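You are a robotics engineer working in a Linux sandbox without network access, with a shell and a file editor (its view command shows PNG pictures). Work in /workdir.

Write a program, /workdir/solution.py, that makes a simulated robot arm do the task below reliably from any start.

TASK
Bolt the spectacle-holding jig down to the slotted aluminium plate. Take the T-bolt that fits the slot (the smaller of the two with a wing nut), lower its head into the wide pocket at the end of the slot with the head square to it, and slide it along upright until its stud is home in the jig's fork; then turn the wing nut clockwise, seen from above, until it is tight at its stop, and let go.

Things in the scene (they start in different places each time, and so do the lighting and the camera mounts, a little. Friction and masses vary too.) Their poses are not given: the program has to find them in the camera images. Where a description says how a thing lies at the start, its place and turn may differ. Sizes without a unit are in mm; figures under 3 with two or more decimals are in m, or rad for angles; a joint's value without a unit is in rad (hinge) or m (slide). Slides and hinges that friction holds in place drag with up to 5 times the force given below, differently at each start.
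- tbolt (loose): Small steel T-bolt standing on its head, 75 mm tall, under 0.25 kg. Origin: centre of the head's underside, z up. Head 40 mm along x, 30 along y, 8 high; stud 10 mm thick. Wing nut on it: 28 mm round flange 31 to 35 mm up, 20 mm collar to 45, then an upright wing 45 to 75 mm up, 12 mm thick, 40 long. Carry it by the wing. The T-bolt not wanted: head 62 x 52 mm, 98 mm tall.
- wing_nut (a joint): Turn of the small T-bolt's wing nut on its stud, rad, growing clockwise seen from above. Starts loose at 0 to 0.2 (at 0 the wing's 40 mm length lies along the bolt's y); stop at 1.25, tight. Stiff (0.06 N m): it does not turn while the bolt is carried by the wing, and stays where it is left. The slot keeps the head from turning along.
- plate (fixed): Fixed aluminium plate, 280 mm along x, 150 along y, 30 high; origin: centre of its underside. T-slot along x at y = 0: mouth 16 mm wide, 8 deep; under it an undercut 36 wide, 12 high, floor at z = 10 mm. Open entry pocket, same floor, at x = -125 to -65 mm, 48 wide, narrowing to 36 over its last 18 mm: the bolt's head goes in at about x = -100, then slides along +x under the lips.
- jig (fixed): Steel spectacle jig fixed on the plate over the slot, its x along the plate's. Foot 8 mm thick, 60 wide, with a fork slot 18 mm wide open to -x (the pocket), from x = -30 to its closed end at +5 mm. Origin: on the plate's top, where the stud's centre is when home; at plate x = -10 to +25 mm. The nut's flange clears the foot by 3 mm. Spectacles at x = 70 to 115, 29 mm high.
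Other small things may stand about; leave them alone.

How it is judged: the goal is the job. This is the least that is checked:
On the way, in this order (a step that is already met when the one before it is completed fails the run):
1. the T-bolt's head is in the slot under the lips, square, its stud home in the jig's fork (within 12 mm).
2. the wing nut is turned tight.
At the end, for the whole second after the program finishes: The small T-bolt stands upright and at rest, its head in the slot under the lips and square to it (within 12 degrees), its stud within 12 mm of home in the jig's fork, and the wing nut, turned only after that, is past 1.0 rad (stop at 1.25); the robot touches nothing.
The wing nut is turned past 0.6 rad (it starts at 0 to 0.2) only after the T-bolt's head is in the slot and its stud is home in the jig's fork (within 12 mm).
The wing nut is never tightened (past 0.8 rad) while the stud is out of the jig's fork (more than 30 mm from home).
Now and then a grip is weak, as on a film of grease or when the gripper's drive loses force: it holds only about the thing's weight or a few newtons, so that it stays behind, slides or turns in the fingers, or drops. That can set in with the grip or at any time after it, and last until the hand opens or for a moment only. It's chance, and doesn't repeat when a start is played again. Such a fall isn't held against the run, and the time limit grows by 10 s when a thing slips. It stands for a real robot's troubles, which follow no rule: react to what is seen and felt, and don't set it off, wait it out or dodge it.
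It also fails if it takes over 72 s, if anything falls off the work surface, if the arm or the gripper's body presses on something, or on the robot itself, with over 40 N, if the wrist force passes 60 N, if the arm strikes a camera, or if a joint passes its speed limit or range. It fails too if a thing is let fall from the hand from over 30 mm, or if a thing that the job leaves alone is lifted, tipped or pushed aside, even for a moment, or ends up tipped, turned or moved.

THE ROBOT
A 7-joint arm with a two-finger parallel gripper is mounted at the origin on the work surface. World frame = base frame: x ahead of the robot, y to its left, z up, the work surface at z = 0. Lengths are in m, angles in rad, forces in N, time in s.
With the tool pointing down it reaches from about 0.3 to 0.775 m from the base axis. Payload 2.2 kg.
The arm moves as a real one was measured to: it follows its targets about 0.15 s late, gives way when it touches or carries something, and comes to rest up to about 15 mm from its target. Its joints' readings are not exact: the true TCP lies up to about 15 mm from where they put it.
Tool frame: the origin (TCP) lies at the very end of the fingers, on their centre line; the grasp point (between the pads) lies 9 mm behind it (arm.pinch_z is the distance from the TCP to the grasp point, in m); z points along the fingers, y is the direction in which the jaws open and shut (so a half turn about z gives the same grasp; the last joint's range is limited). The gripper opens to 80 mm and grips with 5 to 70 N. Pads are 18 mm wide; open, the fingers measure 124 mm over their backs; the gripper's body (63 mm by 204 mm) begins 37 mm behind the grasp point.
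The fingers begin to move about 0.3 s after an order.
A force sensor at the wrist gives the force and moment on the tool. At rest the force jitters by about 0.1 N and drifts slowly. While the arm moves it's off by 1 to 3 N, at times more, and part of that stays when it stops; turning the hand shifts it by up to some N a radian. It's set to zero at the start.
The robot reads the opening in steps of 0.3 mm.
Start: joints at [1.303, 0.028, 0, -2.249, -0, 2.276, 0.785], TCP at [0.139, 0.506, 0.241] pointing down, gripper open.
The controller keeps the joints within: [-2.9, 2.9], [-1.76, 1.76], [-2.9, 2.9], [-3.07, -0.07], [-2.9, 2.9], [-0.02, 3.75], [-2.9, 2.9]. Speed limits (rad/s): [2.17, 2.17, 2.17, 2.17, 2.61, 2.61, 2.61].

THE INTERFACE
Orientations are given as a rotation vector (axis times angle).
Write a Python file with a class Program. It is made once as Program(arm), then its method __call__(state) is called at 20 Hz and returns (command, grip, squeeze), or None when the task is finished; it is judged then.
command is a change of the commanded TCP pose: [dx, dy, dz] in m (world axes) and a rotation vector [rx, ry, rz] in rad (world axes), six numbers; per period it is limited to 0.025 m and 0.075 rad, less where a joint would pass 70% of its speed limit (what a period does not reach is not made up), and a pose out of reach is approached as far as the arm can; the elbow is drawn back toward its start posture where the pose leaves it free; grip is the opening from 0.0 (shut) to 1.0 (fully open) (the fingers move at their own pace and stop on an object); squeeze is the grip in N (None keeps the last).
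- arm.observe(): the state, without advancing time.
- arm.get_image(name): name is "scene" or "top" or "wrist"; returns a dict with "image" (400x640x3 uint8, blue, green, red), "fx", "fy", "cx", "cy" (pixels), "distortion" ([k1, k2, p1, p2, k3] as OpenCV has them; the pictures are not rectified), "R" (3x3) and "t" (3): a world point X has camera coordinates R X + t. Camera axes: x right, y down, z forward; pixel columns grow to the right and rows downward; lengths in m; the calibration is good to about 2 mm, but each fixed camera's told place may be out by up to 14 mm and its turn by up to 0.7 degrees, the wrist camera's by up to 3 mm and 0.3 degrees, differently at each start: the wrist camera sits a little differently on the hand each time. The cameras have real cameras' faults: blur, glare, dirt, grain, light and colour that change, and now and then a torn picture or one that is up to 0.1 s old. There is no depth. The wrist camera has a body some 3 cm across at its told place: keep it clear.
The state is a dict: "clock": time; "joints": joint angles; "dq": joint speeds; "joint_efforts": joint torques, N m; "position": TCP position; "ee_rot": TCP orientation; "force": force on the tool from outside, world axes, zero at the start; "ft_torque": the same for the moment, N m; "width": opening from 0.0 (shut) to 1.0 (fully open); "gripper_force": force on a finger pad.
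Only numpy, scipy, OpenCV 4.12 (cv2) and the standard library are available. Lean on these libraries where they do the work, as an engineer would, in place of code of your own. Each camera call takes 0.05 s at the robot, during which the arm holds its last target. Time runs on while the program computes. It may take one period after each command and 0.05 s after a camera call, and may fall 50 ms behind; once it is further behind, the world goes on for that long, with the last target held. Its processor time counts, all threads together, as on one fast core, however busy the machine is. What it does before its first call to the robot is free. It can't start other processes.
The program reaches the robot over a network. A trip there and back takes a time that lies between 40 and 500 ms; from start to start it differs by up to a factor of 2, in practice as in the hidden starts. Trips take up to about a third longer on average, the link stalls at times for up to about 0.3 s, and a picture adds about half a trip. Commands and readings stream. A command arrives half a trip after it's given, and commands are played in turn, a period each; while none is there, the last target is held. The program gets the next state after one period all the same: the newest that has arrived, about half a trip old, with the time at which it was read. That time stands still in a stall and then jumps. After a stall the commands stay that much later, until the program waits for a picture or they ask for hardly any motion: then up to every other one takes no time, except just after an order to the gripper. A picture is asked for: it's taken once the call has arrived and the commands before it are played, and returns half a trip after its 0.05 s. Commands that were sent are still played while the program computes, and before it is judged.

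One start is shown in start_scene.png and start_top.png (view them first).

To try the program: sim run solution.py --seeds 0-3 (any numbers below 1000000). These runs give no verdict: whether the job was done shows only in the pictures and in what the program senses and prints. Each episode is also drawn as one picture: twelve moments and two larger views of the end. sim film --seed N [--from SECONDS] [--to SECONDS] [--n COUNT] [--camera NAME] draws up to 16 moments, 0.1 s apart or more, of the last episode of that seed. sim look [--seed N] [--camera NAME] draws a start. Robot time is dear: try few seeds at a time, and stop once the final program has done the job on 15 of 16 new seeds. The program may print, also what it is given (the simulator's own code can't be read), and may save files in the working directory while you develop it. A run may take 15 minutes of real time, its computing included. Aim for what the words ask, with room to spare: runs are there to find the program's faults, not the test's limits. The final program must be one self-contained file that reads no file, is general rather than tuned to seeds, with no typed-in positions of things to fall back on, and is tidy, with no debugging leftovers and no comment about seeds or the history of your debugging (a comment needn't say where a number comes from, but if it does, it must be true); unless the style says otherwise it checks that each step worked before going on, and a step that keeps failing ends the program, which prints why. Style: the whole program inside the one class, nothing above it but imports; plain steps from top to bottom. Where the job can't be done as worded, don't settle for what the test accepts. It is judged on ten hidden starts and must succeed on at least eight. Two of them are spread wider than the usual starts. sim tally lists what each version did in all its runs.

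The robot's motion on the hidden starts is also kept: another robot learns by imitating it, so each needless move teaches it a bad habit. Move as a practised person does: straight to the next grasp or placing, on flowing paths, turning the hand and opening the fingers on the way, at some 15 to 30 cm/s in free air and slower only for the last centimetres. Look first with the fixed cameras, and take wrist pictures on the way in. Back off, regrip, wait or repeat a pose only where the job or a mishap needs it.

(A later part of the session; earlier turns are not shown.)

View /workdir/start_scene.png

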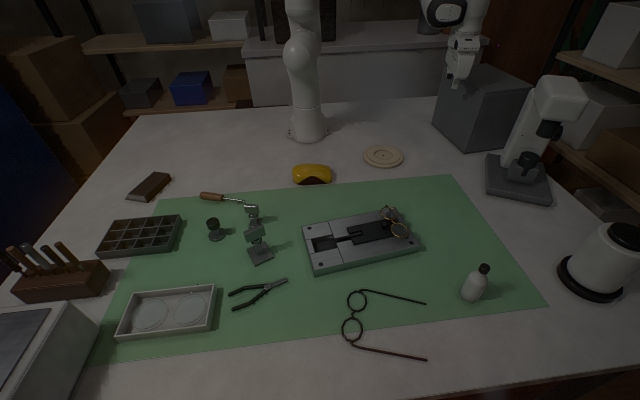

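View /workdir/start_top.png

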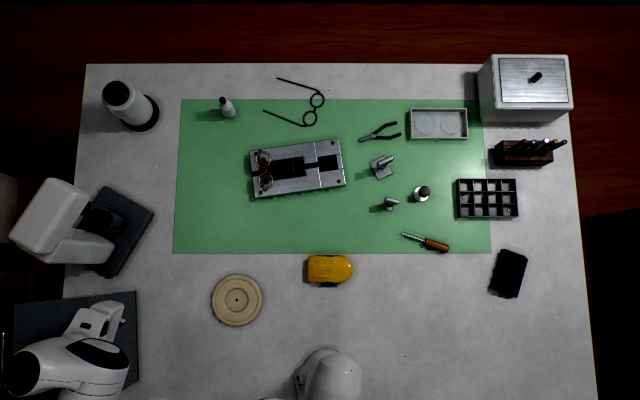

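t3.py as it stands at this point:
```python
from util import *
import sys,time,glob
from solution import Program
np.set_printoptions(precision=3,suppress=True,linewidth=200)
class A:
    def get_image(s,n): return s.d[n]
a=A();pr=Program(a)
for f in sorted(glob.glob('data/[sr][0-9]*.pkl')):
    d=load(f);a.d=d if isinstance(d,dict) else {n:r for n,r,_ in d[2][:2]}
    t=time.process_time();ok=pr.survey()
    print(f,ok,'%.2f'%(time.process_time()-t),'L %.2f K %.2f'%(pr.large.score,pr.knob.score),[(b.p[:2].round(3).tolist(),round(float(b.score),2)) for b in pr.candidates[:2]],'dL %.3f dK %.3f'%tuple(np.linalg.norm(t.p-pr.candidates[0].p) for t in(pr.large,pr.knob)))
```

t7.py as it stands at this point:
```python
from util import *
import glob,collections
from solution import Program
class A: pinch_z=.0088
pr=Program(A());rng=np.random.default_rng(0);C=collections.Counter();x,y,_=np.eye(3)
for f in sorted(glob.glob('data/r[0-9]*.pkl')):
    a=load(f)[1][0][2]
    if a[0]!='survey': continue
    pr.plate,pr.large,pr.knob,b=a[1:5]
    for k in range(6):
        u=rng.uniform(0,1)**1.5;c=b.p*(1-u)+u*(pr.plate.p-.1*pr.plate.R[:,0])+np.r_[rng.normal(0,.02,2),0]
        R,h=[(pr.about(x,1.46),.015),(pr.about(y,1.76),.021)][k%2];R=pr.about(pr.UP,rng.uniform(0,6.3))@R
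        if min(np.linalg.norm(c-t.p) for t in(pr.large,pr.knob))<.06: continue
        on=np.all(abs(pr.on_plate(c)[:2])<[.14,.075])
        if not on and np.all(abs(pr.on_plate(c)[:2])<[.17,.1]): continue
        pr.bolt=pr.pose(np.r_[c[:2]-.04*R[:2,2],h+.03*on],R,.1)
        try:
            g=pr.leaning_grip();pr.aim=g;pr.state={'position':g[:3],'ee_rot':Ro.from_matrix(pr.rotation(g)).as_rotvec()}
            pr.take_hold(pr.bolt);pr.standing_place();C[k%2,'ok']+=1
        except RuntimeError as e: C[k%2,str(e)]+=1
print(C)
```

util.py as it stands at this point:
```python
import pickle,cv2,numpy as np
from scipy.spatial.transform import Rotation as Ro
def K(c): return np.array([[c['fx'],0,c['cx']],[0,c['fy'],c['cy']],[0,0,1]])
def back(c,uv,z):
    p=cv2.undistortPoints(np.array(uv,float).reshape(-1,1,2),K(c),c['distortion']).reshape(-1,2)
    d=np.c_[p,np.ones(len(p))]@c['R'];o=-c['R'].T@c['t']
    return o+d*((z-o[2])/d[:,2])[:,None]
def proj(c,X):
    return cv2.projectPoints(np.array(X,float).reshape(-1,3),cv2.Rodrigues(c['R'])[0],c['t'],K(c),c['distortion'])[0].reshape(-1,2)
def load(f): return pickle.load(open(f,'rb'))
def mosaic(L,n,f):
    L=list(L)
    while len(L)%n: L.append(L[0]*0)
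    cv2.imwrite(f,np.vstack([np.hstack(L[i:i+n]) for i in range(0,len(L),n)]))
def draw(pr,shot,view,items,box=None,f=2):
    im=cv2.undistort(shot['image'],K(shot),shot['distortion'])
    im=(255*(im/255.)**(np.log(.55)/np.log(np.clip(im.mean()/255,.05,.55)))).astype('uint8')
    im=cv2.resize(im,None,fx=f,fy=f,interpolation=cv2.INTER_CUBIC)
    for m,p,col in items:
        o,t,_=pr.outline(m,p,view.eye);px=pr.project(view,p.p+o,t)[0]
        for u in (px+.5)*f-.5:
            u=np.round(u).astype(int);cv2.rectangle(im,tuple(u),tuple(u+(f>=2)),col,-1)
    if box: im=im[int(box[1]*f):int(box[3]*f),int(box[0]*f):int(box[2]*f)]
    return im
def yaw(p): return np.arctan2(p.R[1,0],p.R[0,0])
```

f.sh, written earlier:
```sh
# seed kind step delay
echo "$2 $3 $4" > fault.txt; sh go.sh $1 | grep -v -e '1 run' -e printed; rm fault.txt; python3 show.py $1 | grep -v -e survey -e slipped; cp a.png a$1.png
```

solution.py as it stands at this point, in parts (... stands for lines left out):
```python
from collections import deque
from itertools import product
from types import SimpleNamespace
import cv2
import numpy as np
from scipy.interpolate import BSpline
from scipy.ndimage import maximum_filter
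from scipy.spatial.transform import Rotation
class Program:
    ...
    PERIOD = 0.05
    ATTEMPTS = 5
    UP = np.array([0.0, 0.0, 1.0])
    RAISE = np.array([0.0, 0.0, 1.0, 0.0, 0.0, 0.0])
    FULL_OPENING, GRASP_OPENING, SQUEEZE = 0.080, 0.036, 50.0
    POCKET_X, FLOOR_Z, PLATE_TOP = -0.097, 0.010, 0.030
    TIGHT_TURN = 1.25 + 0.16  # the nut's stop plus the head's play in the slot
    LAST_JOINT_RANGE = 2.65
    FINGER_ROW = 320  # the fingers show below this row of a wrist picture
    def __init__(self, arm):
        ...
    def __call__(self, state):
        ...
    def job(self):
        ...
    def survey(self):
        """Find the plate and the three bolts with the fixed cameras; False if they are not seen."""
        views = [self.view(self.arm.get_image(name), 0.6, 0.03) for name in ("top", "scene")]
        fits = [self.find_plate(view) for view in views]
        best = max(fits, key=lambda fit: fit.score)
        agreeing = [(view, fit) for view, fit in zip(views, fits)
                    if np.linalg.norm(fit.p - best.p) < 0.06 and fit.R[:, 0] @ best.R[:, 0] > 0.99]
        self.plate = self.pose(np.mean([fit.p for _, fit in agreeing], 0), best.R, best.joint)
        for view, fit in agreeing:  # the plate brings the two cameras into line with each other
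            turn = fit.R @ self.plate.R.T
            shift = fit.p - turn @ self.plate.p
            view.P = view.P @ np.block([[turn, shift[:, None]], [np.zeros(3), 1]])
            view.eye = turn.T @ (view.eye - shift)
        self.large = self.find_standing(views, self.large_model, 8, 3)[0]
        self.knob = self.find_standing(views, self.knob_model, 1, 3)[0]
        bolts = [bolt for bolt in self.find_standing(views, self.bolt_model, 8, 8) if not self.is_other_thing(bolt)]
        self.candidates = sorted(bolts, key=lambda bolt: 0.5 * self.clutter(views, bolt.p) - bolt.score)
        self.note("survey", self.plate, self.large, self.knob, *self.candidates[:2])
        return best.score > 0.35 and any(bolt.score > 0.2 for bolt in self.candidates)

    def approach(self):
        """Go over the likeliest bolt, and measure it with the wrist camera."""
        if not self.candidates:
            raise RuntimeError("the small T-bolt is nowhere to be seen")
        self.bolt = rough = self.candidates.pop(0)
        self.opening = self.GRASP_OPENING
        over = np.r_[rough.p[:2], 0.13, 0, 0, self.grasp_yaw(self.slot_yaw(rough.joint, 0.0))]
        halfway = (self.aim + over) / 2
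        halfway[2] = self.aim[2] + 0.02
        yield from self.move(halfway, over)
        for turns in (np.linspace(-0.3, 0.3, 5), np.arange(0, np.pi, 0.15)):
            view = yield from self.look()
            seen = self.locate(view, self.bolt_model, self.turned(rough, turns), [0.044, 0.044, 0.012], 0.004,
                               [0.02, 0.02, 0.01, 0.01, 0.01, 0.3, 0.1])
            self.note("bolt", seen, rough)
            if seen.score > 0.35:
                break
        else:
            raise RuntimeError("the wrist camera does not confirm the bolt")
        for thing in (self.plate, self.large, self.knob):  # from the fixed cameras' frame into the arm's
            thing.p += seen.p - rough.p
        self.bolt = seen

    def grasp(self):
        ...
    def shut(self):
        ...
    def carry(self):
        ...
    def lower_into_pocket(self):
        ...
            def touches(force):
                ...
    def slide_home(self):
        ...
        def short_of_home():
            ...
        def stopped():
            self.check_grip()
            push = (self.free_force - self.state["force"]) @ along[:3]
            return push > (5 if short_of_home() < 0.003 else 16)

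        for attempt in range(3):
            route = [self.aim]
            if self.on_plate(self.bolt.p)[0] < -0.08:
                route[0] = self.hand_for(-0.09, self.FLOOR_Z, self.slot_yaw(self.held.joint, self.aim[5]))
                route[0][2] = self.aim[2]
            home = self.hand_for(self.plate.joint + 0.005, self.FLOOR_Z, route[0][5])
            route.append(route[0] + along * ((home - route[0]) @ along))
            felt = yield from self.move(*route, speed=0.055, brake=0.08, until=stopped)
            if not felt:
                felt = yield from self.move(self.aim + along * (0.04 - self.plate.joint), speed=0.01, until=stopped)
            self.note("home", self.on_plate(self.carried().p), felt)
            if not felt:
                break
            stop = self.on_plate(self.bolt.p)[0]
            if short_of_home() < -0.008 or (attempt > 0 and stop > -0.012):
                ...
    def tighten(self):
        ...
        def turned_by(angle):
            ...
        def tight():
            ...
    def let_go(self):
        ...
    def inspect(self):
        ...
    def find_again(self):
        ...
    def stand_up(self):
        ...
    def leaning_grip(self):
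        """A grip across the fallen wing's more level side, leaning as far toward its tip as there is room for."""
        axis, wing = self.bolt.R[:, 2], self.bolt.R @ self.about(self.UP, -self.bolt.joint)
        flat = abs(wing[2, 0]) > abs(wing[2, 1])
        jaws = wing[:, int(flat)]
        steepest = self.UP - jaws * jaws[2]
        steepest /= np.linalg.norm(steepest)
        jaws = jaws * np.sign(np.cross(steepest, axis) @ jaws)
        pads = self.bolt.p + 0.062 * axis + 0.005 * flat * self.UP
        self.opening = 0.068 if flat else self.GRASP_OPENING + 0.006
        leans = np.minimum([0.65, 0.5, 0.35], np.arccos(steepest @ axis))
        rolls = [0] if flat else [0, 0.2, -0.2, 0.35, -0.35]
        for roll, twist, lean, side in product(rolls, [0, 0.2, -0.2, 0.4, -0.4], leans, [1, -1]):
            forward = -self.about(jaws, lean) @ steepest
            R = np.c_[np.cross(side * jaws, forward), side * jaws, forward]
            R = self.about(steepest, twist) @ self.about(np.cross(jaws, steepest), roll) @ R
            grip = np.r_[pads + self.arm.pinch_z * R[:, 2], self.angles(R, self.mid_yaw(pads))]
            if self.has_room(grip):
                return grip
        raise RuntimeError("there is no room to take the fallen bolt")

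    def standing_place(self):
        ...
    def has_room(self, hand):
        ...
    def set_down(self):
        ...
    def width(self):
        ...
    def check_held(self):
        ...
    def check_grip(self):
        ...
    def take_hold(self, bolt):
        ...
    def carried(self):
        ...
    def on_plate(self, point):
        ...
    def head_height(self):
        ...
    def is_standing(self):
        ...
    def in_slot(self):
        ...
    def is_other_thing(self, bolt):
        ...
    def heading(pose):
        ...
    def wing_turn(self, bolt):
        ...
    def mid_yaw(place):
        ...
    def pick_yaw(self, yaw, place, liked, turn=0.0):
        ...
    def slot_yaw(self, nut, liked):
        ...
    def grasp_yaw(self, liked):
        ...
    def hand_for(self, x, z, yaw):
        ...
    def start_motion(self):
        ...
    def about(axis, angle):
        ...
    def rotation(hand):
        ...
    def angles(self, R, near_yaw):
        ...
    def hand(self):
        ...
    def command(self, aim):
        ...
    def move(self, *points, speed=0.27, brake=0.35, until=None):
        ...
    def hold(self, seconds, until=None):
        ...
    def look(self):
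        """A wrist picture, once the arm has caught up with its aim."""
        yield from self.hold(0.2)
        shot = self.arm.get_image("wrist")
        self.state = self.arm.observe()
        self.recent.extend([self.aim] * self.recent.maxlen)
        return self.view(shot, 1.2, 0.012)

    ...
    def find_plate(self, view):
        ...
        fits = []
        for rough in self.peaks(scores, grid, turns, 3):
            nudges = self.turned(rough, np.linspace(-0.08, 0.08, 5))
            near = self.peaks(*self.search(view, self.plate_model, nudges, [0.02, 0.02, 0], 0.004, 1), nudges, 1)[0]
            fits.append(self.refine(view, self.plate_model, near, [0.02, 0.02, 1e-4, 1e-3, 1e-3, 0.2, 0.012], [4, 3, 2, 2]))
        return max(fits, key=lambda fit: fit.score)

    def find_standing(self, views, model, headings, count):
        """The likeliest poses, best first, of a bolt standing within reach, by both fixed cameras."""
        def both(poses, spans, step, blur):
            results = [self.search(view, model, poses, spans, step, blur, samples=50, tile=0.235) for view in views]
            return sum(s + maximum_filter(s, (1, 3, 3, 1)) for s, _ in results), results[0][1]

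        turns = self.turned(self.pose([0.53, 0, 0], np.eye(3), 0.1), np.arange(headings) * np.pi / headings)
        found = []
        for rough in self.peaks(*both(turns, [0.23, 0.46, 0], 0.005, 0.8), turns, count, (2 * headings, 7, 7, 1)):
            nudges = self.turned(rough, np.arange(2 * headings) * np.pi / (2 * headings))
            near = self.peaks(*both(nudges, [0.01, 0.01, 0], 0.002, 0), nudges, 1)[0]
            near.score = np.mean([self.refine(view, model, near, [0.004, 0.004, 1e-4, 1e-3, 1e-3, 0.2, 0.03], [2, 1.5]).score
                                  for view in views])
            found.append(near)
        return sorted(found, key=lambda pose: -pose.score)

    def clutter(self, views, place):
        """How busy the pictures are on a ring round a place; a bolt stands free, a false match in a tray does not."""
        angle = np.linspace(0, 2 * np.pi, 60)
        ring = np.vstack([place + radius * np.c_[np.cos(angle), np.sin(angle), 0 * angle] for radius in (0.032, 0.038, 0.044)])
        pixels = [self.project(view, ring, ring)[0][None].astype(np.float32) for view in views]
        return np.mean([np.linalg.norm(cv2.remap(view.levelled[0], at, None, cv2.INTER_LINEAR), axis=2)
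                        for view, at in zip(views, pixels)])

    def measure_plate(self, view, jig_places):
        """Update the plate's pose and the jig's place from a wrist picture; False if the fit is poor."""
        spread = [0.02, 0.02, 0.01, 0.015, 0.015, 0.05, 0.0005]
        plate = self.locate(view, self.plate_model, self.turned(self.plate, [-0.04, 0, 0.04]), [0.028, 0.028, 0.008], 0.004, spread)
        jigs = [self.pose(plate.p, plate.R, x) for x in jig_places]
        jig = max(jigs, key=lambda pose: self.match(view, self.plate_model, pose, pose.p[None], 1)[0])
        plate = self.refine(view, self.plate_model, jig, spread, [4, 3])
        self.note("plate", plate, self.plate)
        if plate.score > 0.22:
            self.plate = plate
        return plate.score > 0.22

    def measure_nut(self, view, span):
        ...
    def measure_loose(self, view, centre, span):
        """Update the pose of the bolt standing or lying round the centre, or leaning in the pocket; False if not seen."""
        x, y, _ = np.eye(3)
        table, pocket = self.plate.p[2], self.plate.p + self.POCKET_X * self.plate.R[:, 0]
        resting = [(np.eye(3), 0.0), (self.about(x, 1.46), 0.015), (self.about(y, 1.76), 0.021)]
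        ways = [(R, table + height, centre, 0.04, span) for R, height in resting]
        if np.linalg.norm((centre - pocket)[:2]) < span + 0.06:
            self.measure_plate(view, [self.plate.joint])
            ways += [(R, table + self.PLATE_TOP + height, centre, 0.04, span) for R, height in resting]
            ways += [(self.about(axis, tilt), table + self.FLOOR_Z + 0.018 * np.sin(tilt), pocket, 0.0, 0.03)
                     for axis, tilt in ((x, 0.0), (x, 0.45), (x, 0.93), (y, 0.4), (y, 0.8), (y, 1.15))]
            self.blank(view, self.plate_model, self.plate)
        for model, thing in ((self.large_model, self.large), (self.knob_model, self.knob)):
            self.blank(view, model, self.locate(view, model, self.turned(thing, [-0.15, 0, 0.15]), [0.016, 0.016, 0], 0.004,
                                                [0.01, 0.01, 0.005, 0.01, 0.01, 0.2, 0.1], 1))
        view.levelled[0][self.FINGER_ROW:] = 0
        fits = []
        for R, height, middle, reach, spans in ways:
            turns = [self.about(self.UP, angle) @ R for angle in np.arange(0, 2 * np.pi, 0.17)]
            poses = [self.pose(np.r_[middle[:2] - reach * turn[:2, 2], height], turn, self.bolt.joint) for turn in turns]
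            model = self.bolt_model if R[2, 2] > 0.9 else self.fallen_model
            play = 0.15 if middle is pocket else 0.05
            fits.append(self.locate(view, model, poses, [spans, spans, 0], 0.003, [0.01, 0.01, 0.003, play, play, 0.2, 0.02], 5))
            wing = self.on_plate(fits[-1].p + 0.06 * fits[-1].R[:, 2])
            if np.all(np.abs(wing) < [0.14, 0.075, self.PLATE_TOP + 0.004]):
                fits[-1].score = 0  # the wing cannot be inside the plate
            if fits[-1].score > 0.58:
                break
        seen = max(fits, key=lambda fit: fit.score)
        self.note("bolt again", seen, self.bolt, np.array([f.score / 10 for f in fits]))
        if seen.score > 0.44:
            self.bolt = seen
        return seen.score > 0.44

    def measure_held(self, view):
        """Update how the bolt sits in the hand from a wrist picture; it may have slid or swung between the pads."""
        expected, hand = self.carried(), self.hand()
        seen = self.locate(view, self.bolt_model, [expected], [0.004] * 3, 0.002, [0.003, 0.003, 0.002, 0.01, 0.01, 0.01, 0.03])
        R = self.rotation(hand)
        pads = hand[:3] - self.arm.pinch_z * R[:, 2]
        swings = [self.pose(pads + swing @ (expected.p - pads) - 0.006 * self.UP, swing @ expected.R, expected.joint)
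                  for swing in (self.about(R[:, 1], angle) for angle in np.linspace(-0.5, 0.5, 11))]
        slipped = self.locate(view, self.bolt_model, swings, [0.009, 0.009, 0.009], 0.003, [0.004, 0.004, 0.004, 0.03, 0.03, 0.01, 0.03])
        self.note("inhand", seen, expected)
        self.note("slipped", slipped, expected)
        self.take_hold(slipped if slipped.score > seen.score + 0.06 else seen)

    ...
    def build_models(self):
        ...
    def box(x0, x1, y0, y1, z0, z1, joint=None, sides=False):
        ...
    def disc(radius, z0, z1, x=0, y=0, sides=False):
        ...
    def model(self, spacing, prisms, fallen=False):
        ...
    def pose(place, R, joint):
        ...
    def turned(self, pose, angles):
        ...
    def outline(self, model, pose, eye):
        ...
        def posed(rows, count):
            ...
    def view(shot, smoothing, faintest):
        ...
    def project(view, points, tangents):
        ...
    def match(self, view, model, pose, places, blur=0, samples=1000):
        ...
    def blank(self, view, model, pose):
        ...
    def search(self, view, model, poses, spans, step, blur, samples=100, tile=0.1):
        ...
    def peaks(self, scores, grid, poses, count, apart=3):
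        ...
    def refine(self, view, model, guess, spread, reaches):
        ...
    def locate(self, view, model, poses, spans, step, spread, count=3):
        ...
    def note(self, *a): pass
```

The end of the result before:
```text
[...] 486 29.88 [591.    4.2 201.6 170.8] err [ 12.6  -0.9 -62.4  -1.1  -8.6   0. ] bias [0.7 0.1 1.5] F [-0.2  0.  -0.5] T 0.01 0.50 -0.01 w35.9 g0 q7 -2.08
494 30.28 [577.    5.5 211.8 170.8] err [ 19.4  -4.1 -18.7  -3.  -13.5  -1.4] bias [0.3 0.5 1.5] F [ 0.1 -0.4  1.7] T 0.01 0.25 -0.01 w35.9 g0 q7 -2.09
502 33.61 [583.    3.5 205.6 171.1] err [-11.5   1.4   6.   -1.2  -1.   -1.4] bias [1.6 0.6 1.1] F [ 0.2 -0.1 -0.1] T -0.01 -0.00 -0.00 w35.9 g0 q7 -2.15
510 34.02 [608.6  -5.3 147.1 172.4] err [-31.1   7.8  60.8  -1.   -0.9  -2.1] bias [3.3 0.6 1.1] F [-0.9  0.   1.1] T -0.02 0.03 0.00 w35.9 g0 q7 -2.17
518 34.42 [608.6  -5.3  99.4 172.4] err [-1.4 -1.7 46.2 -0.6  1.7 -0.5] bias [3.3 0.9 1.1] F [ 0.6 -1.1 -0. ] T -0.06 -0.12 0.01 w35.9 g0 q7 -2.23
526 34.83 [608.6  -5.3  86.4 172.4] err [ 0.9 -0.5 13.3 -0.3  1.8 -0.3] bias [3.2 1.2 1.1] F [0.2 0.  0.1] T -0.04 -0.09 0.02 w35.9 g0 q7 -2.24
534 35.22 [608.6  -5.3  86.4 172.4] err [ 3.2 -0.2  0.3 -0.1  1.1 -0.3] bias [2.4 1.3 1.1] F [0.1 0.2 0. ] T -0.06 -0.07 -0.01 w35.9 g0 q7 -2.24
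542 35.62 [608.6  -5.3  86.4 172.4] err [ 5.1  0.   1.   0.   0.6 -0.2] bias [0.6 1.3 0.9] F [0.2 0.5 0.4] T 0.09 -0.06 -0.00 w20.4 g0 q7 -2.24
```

```bash
cd /workdir; python3 - <<'E'
s=open('solution.py').read()
def rep(a,b):
    global s
    assert a in s,a
    s=s.replace(a,b)
def between(a,b,new):
    global s
    i=s.index(a);j=s.index(b,i);s=s[:i]+new+s[j:]
between("        self.large = self.find_standing","        self.note(\"survey",'''        self.large = self.find_standing(views, self.large_model, 0.040, 8, 4)[0]
        self.knob = self.find_standing(views, self.knob_model, 0.025, 1, 3)[0]
        self.candidates = [bolt for bolt in self.find_standing(views, self.bolt_model, 0.025, 8, 8)
                           if not self.is_other_thing(bolt)]
''')
rep("def find_standing(self, views, model, headings, count):","def find_standing(self, views, model, radius, headings, count):")
rep("sorted(found, key=lambda pose: -pose.score)","sorted(found, key=lambda pose: 0.5 * self.clutter(views, pose.p, radius) - pose.score)")
rep("def clutter(self, views, place):","def clutter(self, views, place, radius):")
rep("place + radius * np.c_[np.cos(angle), np.sin(angle), 0 * angle] for radius in (0.032, 0.038, 0.044)]","place + (radius + gap) * np.c_[np.cos(angle), np.sin(angle), 0 * angle] for gap in (0.007, 0.013, 0.019)]")
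between("        for turns in (np.linspace(-0.3, 0.3, 5)","        for thing in (self.plate",'''        fits = []
        for turns in (np.linspace(-0.3, 0.3, 5), np.arange(0, np.pi, 0.15)):
            fits.append(self.locate((yield from self.look()), self.bolt_model, self.turned(rough, turns),
                                    [0.044, 0.044, 0.012], 0.004, [0.02, 0.02, 0.01, 0.01, 0.01, 0.3, 0.1]))
            if fits[-1].score > 0.55:
                break
        seen = max(fits, key=lambda fit: fit.score)
        self.note("bolt", seen, rough)
        if seen.score < 0.35:
            raise RuntimeError("the wrist camera does not confirm the bolt")
''')
rep("        view.levelled[0][self.FINGER_ROW:] = 0\n","")
rep("        return self.view(shot, 1.2, 0.012)\n","""        view = self.view(shot, 1.2, 0.012)
        if self.held is None:
            view.levelled[0][self.FINGER_ROW:] = 0
        return view
""")
between("            if short_of_home() < -0.008 or","            eased =",'''            if attempt > 0 and stop > -0.012:  # this far along, only the fork's end can stop the stud
                self.plate.joint = min(self.plate.joint, stop)
            if short_of_home() < 0.008:
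                return
''')
between("            wing = self.on_plate(fits[-1]","            if fits[-1].score > 0.58",'''            head, wing = self.on_plate(fits[-1].p + np.outer([0, 0.06], fits[-1].R[:, 2]))
            if np.all(np.abs(wing) < [0.14, 0.075, self.PLATE_TOP + 0.004]) or np.all(np.abs(head) < [0.14, 0.075, 0.007]):
                fits[-1].score = 0  # it cannot be inside the plate
''')
between("        leans = np.minimum(","            forward = -self",'''        leans = np.minimum([0.65, 0.5, 0.35, 0.15, 0], np.arccos(steepest @ axis))
        rolls = [0] if flat else [0, 0.2, -0.2, 0.35, -0.35]
        options = product(leans, rolls, [0, 0.2, -0.2, 0.4, -0.4], [1, -1])
        for lean, roll, twist, side in sorted(options, key=lambda o: abs(o[1]) + abs(o[2]) - 2 * o[0]):
''')
rep("- 0.006 * self.UP, swing","- 0.008 * self.UP, swing");rep("swings, [0.009, 0.009, 0.009]","swings, [0.009, 0.009, 0.012]")
s=s.replace("plate.score > 0.22","plate.score > 0.28")
open('solution.py','w').write(s)
E
OMP_NUM_THREADS=1 python3 t3.py | cut -c1-130 | awk '{print $1,$2,$3,$5,$7,$8,$9,$10,$(NF-2),$NF}' | column -c 200; python3 t7.py
python3 - <<'E'
from util import *
d=load('data/s3.pkl');a=d['scene']['image']
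cv2.imwrite('b.png',np.hstack([cv2.resize(a[240:340,430:530],None,fx=6,fy=6),cv2.resize(d['top']['image'][60:160,180:280],None,fx=6,fy=6)]))
E
sh f.sh 25 drop carry 0; sh f.sh 26 weak carry 0; sh f.sh 14 drop carry 17; sh f.sh 10 drop carry 14
```

View /workdir/b.png

```text
Counter({(0, 'ok'): 46, (1, 'ok'): 40, (0, 'there is no room to take the fallen bolt'): 6, (1, 'there is no room to take the fallen bolt'): 5})
seed 25: ran (28.04 s, 1.67 s of it while the program computed)
  peaks (forces smoothed over 0.04 s; joint_speed as a share of its limit): {'wrist_N': 10.37, 'joint_speed': 0.46}
    9.3 s: the bolt is not between the fingers.
    Done: the T-bolt is home and tight.
seed 25 drawn, picture: /workdir/pics/film_48_25.png
74 5.51 bolt | [ 390.  -233.5   -0.3] [ -0.1   0.  133.5] j0.029 s0.79 | [ 393. -230.    0.] [  0.   0. 135.] j0.100 s0.48
121 8.47 held | [-0.7 -2.2 59. ] [-179.7    0.   -91.7] j0.029 s0.00 | [ 1.7 -1.3 -2.   4.5 -6.1 11. ]
169 10.85 bolt again | [ 392.5 -238.2   -0.5] [ -0.1   0.8 133.8] j0.023 s0.69 | [ 394.5 -236.8    8.4] [  0.4   1.  134.6] j0.029 s0.00 | [69.4]
223 14.62 held | [-0.5 -2.7 62.4] [179.6  -0.  -91.3] j0.023 s0.00 | [ 3.3 -2.2  1.3 -0.3  5.5  0.1]
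268 16.84 plate | [565.6 107.8   3.9] [ 0.6  1.4 84.3] j-0.011 s0.56 | [553.4 105.5  -0.3] [ 0.   0.  85.9] j0.009 s0.00
268 16.84 inhand | [542.4  14.7  51.1] [-1.1 -0.9 87.5] j0.011 s0.64 | [539.4  13.9  47.6] [-1.1 -0.8 87.3] j0.023 s0.00
295 18.87 floor | [-94.3  -0.6   8.7]
350 21.57 home | [-7.2 -1.6 11. ] | True
403 24.23 tight | 1.4456607042537992 | True
437 25.97 plate | [569.4 107.3   5.5] [-0.6  0.5 84.3] j-0.011 s0.44 | [565.6 107.8   3.9] [ 0.6  1.4 84.3] j-0.011 s0.56
437 25.97 nut | [568.6  97.   15.6] [  -0.3    1.4 -173.5] j0.011 s0.66 | [567.2 104.3  13.2] [-2.7  1.1 -1.3] j0.011 s0.00
437 25.97 end | [568.6  97.   15.6] [  -0.3    1.4 -173.5] j0.011 s0.66 | [-10.4  -0.3  10. ] | 1.3688845066243027
seed 26: ran (30.11 s, 1.35 s of it while the program computed)
  peaks (forces smoothed over 0.04 s; joint_speed as a share of its limit): {'wrist_N': 12.09, 'joint_speed': 0.38}
    18.0 s: the fingers are not shut on the wing.
    Done: the T-bolt is home and tight.
seed 26 drawn, picture: /workdir/pics/film_49_26.png
82 5.63 bolt | [ 469.3 -327.3    2.6] [ -0.3   0.2 109.1] j0.156 s0.69 | [ 465. -310.    0.] [  0.    0.  112.5] j0.100 s0.45
124 8.18 held | [-2.2 -0.8 60.4] [179.7  -0.  -98.9] j0.156 s0.00 | [ 2.8 -1.2 -0.6 13.3  1.6  5.5]
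183 11.13 plate | [448.2 125.1   4.7] [-0.6 -0.  95.9] j0.017 s0.56 | [445.2 117.2   2.6] [ 0.   0.  96.5] j0.017 s0.00
183 11.13 inhand | [450.   23.5  51.6] [ 1.2 -0.6 96.4] j0.161 s0.46 | [451.6  24.2  51. ] [ 1.2 -0.6 96.4] j0.156 s0.00
221 13.57 floor | [-96.5   1.1   6.3]
288 16.93 home | [21.1 -0.6  6.3] | True
346 19.82 plate | [448.  127.9   5.4] [-0.9  0.4 95.9] j0.017 s0.43 | [448.2 125.1   4.7] [-0.6 -0.  95.9] j0.017 s0.56
346 19.82 nut | [444.9 146.3  15.3] [  -0.9   -0.5 -119.5] j0.161 s0.50 | [447.8 149.4  11. ] [-2.  -0.3 45.6] j0.161 s0.00
394 22.73 held | [-4.9  1.9 57.9] [179.3  -0.1  80.8] j0.161 s0.00 | [  4.4  -1.2   2.8  -6.6   7.7 -16.7]
404 23.22 home | [18.7  2.1 10. ] | True
468 26.43 tight | 1.5313421018376843 | True
501 28.07 plate | [449.5 128.3   5.3] [-0.3 -0.6 95.9] j0.017 s0.40 | [448.  127.9   5.4] [-0.9  0.4 95.9] j0.017 s0.43
501 28.07 nut | [446.7 145.   15.6] [  -0.1   -0.4 -154.5] j0.161 s0.68 | [445.9 148.6  15.4] [  -0.6   -0.5 -165.7] j0.161 s0.00
501 28.07 end | [446.7 145.   15.6] [  -0.1   -0.4 -154.5] j0.161 s0.68 | [17.   1.  10.1] | 1.3886058959741694
seed 14: ran (29.55 s, 1.87 s of it while the program computed)
  peaks (forces smoothed over 0.04 s; joint_speed as a share of its limit): {'wrist_N': 19.63, 'joint_speed': 0.35}
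    10.3 s: the bolt is not between the fingers.
    Done: the T-bolt is home and tight.
seed 14 drawn, picture: /workdir/pics/film_50_14.png
76 5.78 bolt | [ 571.3 -137.1    2. ] [-0.6  0.3 85.7] j0.150 s0.78 | [ 573. -120.    0.] [ 0.  0. 90.] j0.100 s0.46
123 8.72 held | [-2.2  2.4 55.9] [179.4  -0.1 -98.6] j0.150 s0.00 | [ 3.1  0.8  0.9 14.  -2.7 -1.5]
188 11.96 plate | [556.9 166.3   1.3] [  0.5   0.4 100.8] j0.012 s0.62 | [546.7 166.7   2. ] [  0.    0.  102.8] j0.012 s0.00
188 11.96 bolt again | [587.3  -4.    1.3] [ -0.4   1.1 112.6] j0.155 s0.66 | [567.7 -17.4  44.3] [-1.  -0.4 94.4] j0.150 s0.00 | [65.5]
240 15.48 held | [-3.4 -0.8 54.4] [179.3  -0.1 -98.9] j0.155 s0.00 | [ 4.4 -0.6 -0.6 -4.5  1.   2. ]
269 16.92 plate | [556.4 167.3   3.4] [  0.4   0.5 101.2] j0.015 s0.51 | [556.9 166.3   1.3] [  0.5   0.4 100.8] j0.012 s0.62
269 16.92 inhand | [566.8  71.7  49.7] [ -1.1  -0.5 102.9] j0.146 s0.54 | [566.6  72.4  49.3] [ -0.8  -0.3 102.7] j0.155 s0.00
297 19.03 floor | [-94.6  -1.1   8.1]
371 22.73 home | [15.8  3.3  9.3] | True
425 25.43 tight | 1.4524868132411852 | True
463 27.32 plate | [556.5 170.5   6.3] [ -0.5   0.3 101.1] j0.015 s0.40 | [556.4 167.3   3.4] [  0.4   0.5 101.2] j0.015 s0.51
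463 27.32 nut | [554.5 182.8  16.5] [  -0.1    1.2 -154.1] j0.146 s0.66 | [553.3 187.7  11.9] [-1.7  2.5 22.4] j0.146 s0.00
463 27.32 end | [554.5 182.8  16.5] [  -0.1    1.2 -154.1] j0.146 s0.66 | [12.5 -0.5 10.3] | 1.458916062110715
seed 10: ran (46.09 s, 4.87 s of it while the program computed)
  peaks (forces smoothed over 0.04 s; joint_speed as a share of its limit): {'wrist_N': 20.06, 'joint_speed': 0.66}
    8.9 s: the bolt is not between the fingers.
    Done: the T-bolt is home and tight.
seed 10 drawn, picture: /workdir/pics/film_51_10.png
68 4.80 bolt | [ 418.  -141.6   -1.7] [-0.2  0.  29.8] j0.158 s0.76 | [ 418. -128.    0.] [ 0.   0.  33.8] j0.100 s0.47
111 7.68 held | [ 0.8 -2.4 54.1] [179.5  -0.1  80.9] j0.158 s0.00 | [ 2.4 -0.4 -0.9  5.6 -3.   2.4]
170 10.64 bolt again | [493.  -26.8  17.6] [-175.2   81.6 -179.5] j0.158 s0.62 | [440.5 -75.9  49. ] [-1.6 -1.1 42. ] j0.158 s0.00 | [43.1 30.5 61.9]
220 14.62 bolt close | [487.9 -26.6  22.2] [-159.4   80.2 -162.7] j0.164 s0.74 | [493.  -26.8  17.6] [-175.2   81.6 -179.5] j0.158 s0.62 | [ 549.3  -30.3    6.3  134.6  586.5 2639.1]
314 19.78 held | [ 48.4 -33.5  25.5] [-163.1  -60.3  160.7] j0.164 s0.00 | [  7.    7.8   2.4  12.  -11.3   4.2]
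314 19.78 stand | [ 514.2  139.3   83.  -932.7 -538.2 2094.2]
468 27.49 plate | [549.1 174.4   4.5] [-0.8  0.1 77.2] j0.006 s0.53 | [545.5 176.5  -1.7] [ 0.  -0.  77.9] j0.006 s0.00
468 27.49 bolt again | [484.7 115.3  30.8] [  0.6  -2.5 -58.3] j0.163 s0.56 | [488.3 123.2  46.3] [ -0.4  -0.9 -50.9] j0.164 s0.00 | [ 0.   0.   0.  55.8 26.5 20.  47.6 23.5 22.4 36.3 28.2 24.6]
549 34.48 held | [ 0.8 -2.8 52.1] [-179.2    0.1  -99.3] j0.163 s0.00 | [ 1.3  0.9 -2.8  5.1 -1.6  6.8]
580 36.02 plate | [554.8 175.1  -0.2] [-1.4  0.2 76.9] j0.011 s0.46 | [549.1 174.4   4.5] [-0.8  0.1 77.2] j0.006 s0.53
580 36.02 inhand | [529.   77.2  57.7] [   1.3   -0.4 -101.1] j0.157 s0.47 | [524.7  79.   53.8] [   1.5    0.  -101.2] j0.163 s0.00
605 37.92 floor | [-98.   -0.7  15.2]
652 40.26 home | [ 9.9 -0.  16. ] | True
699 42.62 tight | 1.4484814832647064 | True
731 44.20 plate | [547.2 175.2   4.6] [-0.3  0.1 76.9] j0.011 s0.30 | [554.8 175.1  -0.2] [-1.4  0.2 76.9] j0.011 s0.46
731 44.20 nut | [549.  185.5  14.8] [  -0.1    0.3 -175.2] j0.157 s0.67 | [554.4 186.7  17.2] [   0.4    0.8 -179.9] j0.157 s0.00
731 44.20 end | [549.  185.5  14.8] [  -0.1    0.3 -175.2] j0.157 s0.67 | [10.4  0.5 10.2] | 1.416082862205587
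bash: column: command not found
```

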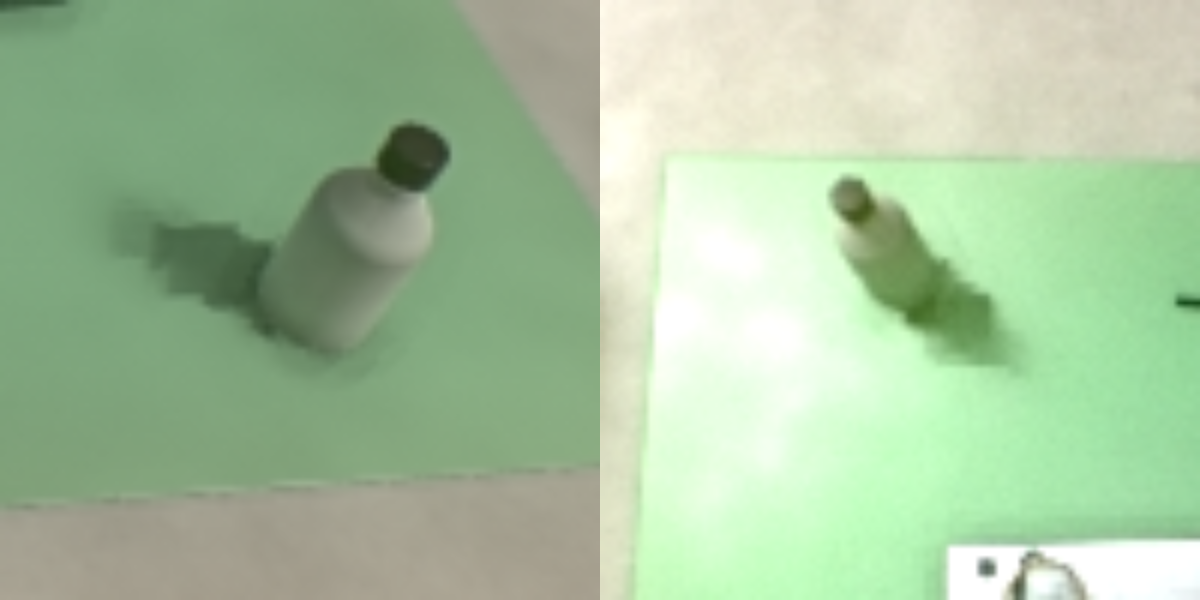

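```bash
cd /workdir; cat > t8.py <<'E'
from util import *
import glob
from solution import Program
np.set_printoptions(precision=1,suppress=True,linewidth=200)
d=load('data/s3.pkl');c=d['scene'];b=back(c,[(430+312/6,240+308/6)],0)[0];print(b*1e3,[(z,(back(c,[(430+416/6,240+145/6)],z)[0]*1e3).round()) for z in(.08,.09,.1,.11)])
pr=Program(None);rng=np.random.default_rng(0)
for f in sorted(glob.glob('data/r*.pkl')):
    L,N,S=load(f)
    for j,(i,k,a) in enumerate(N):
        if a[0]=='plate' and N[j+1][2][0]=='inhand':
            v=pr.view(S[k][1],1.2,.012);R=[]
            for t in range(5):
                pr.plate=pr.pose(a[2].p+rng.normal(0,.004,3),a[2].R,.008);ok=pr.measure_plate(v,np.arange(-0.013, 0.028, 0.001))
                R.append(np.r_[(pr.plate.p-.097*pr.plate.R[:,0])*1e3,pr.plate.joint*1e3,getattr(pr.plate,'score',0)*100])
            home=[n[2][1][0]*1e3 for n in N if n[2][0]=='home']
            print(f[5:-4],np.ptp(R,0),np.mean(R,0)[2:],np.array(home[-1:]))
E
python3 t8.py; python3 t3.py | awk '{print $1,$2,$3,$5,$7,$8,$9,$10,$(NF-2),$NF}' | paste - -
```

```text
[784.7 335.6   0. ] [(0.08, array([767., 353.,  80.])), (0.09, array([773., 346.,  90.])), (0.1, array([780., 338., 100.])), (0.11, array([786., 331., 110.]))]
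r0 [0. 0. 0. 0. 0.] [ 4.5 19.  61.4] [21.1]
r1 [0.1 0.  0.1 0.  0. ] [ 4.5  1.9 56.9] [2.2]
r10 [0.7 0.2 1.6 0.2 0.5] [ 3.5  7.9 48.5] [9.9]
r11 [0.9 1.3 2.3 2.  1.4] [ 2.7 -3.9 45. ] [-3.8]
r12 [0. 0. 0. 0. 0.] [ 6.5  2.8 53.4] [3.3]
r13 [0.  0.  0.  0.  0.1] [ 6.2 -6.2 56.9] [-5.3]
r14 [0.2 0.2 0.5 0.  2.8] [ 5.5 13.9 49.3] [15.8]
r15 [0.8 0.2 1.8 1.1 1.2] [ 5.2 10.7 54.1] [12.6]
r16 [0.  0.  0.1 0.  0. ] [ 7.1 11.8 57. ] [13.3]
r17 [0.  0.  0.  0.  0.1] [ 6.3 -2.  53.4] [-0.2]
r18 [0. 0. 0. 0. 0.] [ 6.5 23.9 55.2] [25.5]
r2 [1.5 0.  2.1 1.2 4.2] [ 2.8 12.8 59. ] [15.2]
r21 [0. 0. 0. 0. 0.] [ 6.5 11.8 47.1] [13.6]
r22 [0.7 0.6 1.7 1.  1.2] [ 4.5  6.1 54.2] [13.2]
r24 [0.1 0.  0.1 0.  0.1] [ 3.7 10.8 43. ] [11.3]
r25 [0.4 0.8 2.5 2.  1.9] [ 4.7 -9.9 57.9] [-7.2]
r26 [1.4 0.4 1.7 1.1 0.7] [ 3.3 18.5 56.3] [18.7]
r4 [1.  0.6 1.9 1.1 0.2] [ 2.9 11.2 43.5] [13.2]
r5 [0.1 0.  0.1 0.  0.1] [ 2.8 -7.1 54.8] [-6.7]
r6 [1.1 0.4 1.6 1.2 1.6] [ 4.7 22.8 56.6] [28.6]
r7 [2.2 0.9 4.  3.1 0.6] [ 3.8  1.8 54.6] [1.6]
r8 [0.1 1.  2.2 2.  4.3] [ 5.  19.3 52.2] [22.7]
r9 [0. 0. 0. 0. 0.] [ 5.3 15.8 61.8] [18.2]
data/r0.pkl True 1.16 0.43 0.78 [([0.588, -0.29], 0.47), 0.109 0.125	data/r1.pkl True 1.26 0.55 0.80 [([0.493, -0.105], 0.49), 0.190 0.119
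data/r10.pkl True 1.19 0.49 0.82 [([0.418, -0.128], 0.47), 0.200 0.169	data/r11.pkl True 1.25 0.54 0.74 [([0.457, -0.233], 0.51), 0.126 0.090
data/r12.pkl True 1.20 0.48 0.72 [([0.42, -0.105], 0.42), 0.229 0.258	data/r13.pkl True 1.20 0.51 0.74 [([0.595, -0.137], 0.38), 0.163 0.089
data/r14.pkl True 1.19 0.52 0.71 [([0.573, -0.12], 0.46), 0.172 0.083	data/r15.pkl True 1.08 0.49 0.75 [([0.504, -0.272], 0.49), 0.104 0.116
data/r16.pkl True 1.17 0.51 0.61 [([0.483, -0.162], 0.31), 0.123 0.175	data/r17.pkl True 1.19 0.54 0.82 [([0.615, -0.348], 0.56), 0.197 0.181
data/r18.pkl True 1.24 0.52 0.75 [([0.492, -0.188], 0.48), 0.135 0.123	data/r2.pkl True 1.25 0.49 0.71 [([0.508, -0.277], 0.45), 0.100 0.092
data/r20.pkl True 1.22 0.50 0.70 [([0.595, -0.302], 0.49), 0.091 0.142	data/r21.pkl True 1.11 0.52 0.74 [([0.443, -0.282], 0.42), 0.218 0.109
data/r22.pkl True 1.24 0.45 0.74 [([0.59, -0.323], 0.52), 0.173 0.100	data/r23.pkl True 1.32 0.54 0.72 [([0.558, -0.255], 0.53), 0.083 0.098
data/r24.pkl True 1.28 0.52 0.79 [([0.613, -0.21], 0.48), 0.125 0.119	data/r25.pkl True 1.27 0.51 0.71 [([0.393, -0.23], 0.48), 0.126 0.203
data/r26.pkl True 1.22 0.55 0.78 [([0.465, -0.31], 0.45), 0.087 0.171	data/r3.pkl True 1.26 0.49 0.76 [([0.407, -0.183], 0.47), 0.205 0.227
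data/r4.pkl True 1.15 0.52 0.70 [([0.545, -0.25], 0.45), 0.088 0.072	data/r5.pkl True 1.18 0.47 0.76 [([0.485, -0.297], 0.42), 0.183 0.077
data/r6.pkl True 1.14 0.55 0.77 [([0.562, -0.157], 0.45), 0.153 0.089	data/r7.pkl True 1.10 0.56 0.72 [([0.503, -0.19], 0.53), 0.096 0.113
data/r8.pkl True 1.11 0.54 0.76 [([0.482, -0.21], 0.47), 0.124 0.082	data/r9.pkl True 1.14 0.45 0.73 [([0.553, -0.315], 0.47), 0.099 0.212
data/s0.pkl True 1.20 0.44 0.78 [([0.588, -0.29], 0.46), 0.109 0.125	data/s1.pkl True 1.19 0.55 0.81 [([0.493, -0.105], 0.49), 0.190 0.119
data/s10.pkl True 1.14 0.49 0.82 [([0.418, -0.128], 0.47), 0.200 0.169	data/s11.pkl True 1.07 0.50 0.65 [([0.46, -0.234], 0.37), 0.123 0.091
data/s12.pkl True 1.25 0.47 0.73 [([0.42, -0.105], 0.42), 0.229 0.258	data/s13.pkl True 1.23 0.50 0.74 [([0.595, -0.137], 0.38), 0.163 0.089
data/s14.pkl True 1.27 0.52 0.70 [([0.573, -0.12], 0.46), 0.172 0.083	data/s15.pkl True 1.20 0.49 0.75 [([0.504, -0.272], 0.49), 0.104 0.116
data/s2.pkl True 1.22 0.47 0.70 [([0.508, -0.277], 0.45), 0.100 0.092	data/s3.pkl True 1.15 0.48 0.76 [([0.407, -0.183], 0.47), 0.205 0.227
data/s4.pkl True 1.12 0.52 0.71 [([0.545, -0.25], 0.44), 0.088 0.072	data/s5.pkl True 1.17 0.49 0.76 [([0.485, -0.297], 0.43), 0.183 0.077
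data/s6.pkl True 1.11 0.55 0.77 [([0.562, -0.157], 0.45), 0.152 0.089	data/s7.pkl True 1.15 0.56 0.72 [([0.503, -0.19], 0.52), 0.096 0.113
data/s8.pkl True 1.03 0.55 0.73 [([0.48, -0.212], 0.47), 0.123 0.083	data/s9.pkl True 1.12 0.44 0.74 [([0.553, -0.315], 0.47), 0.099 0.212
```

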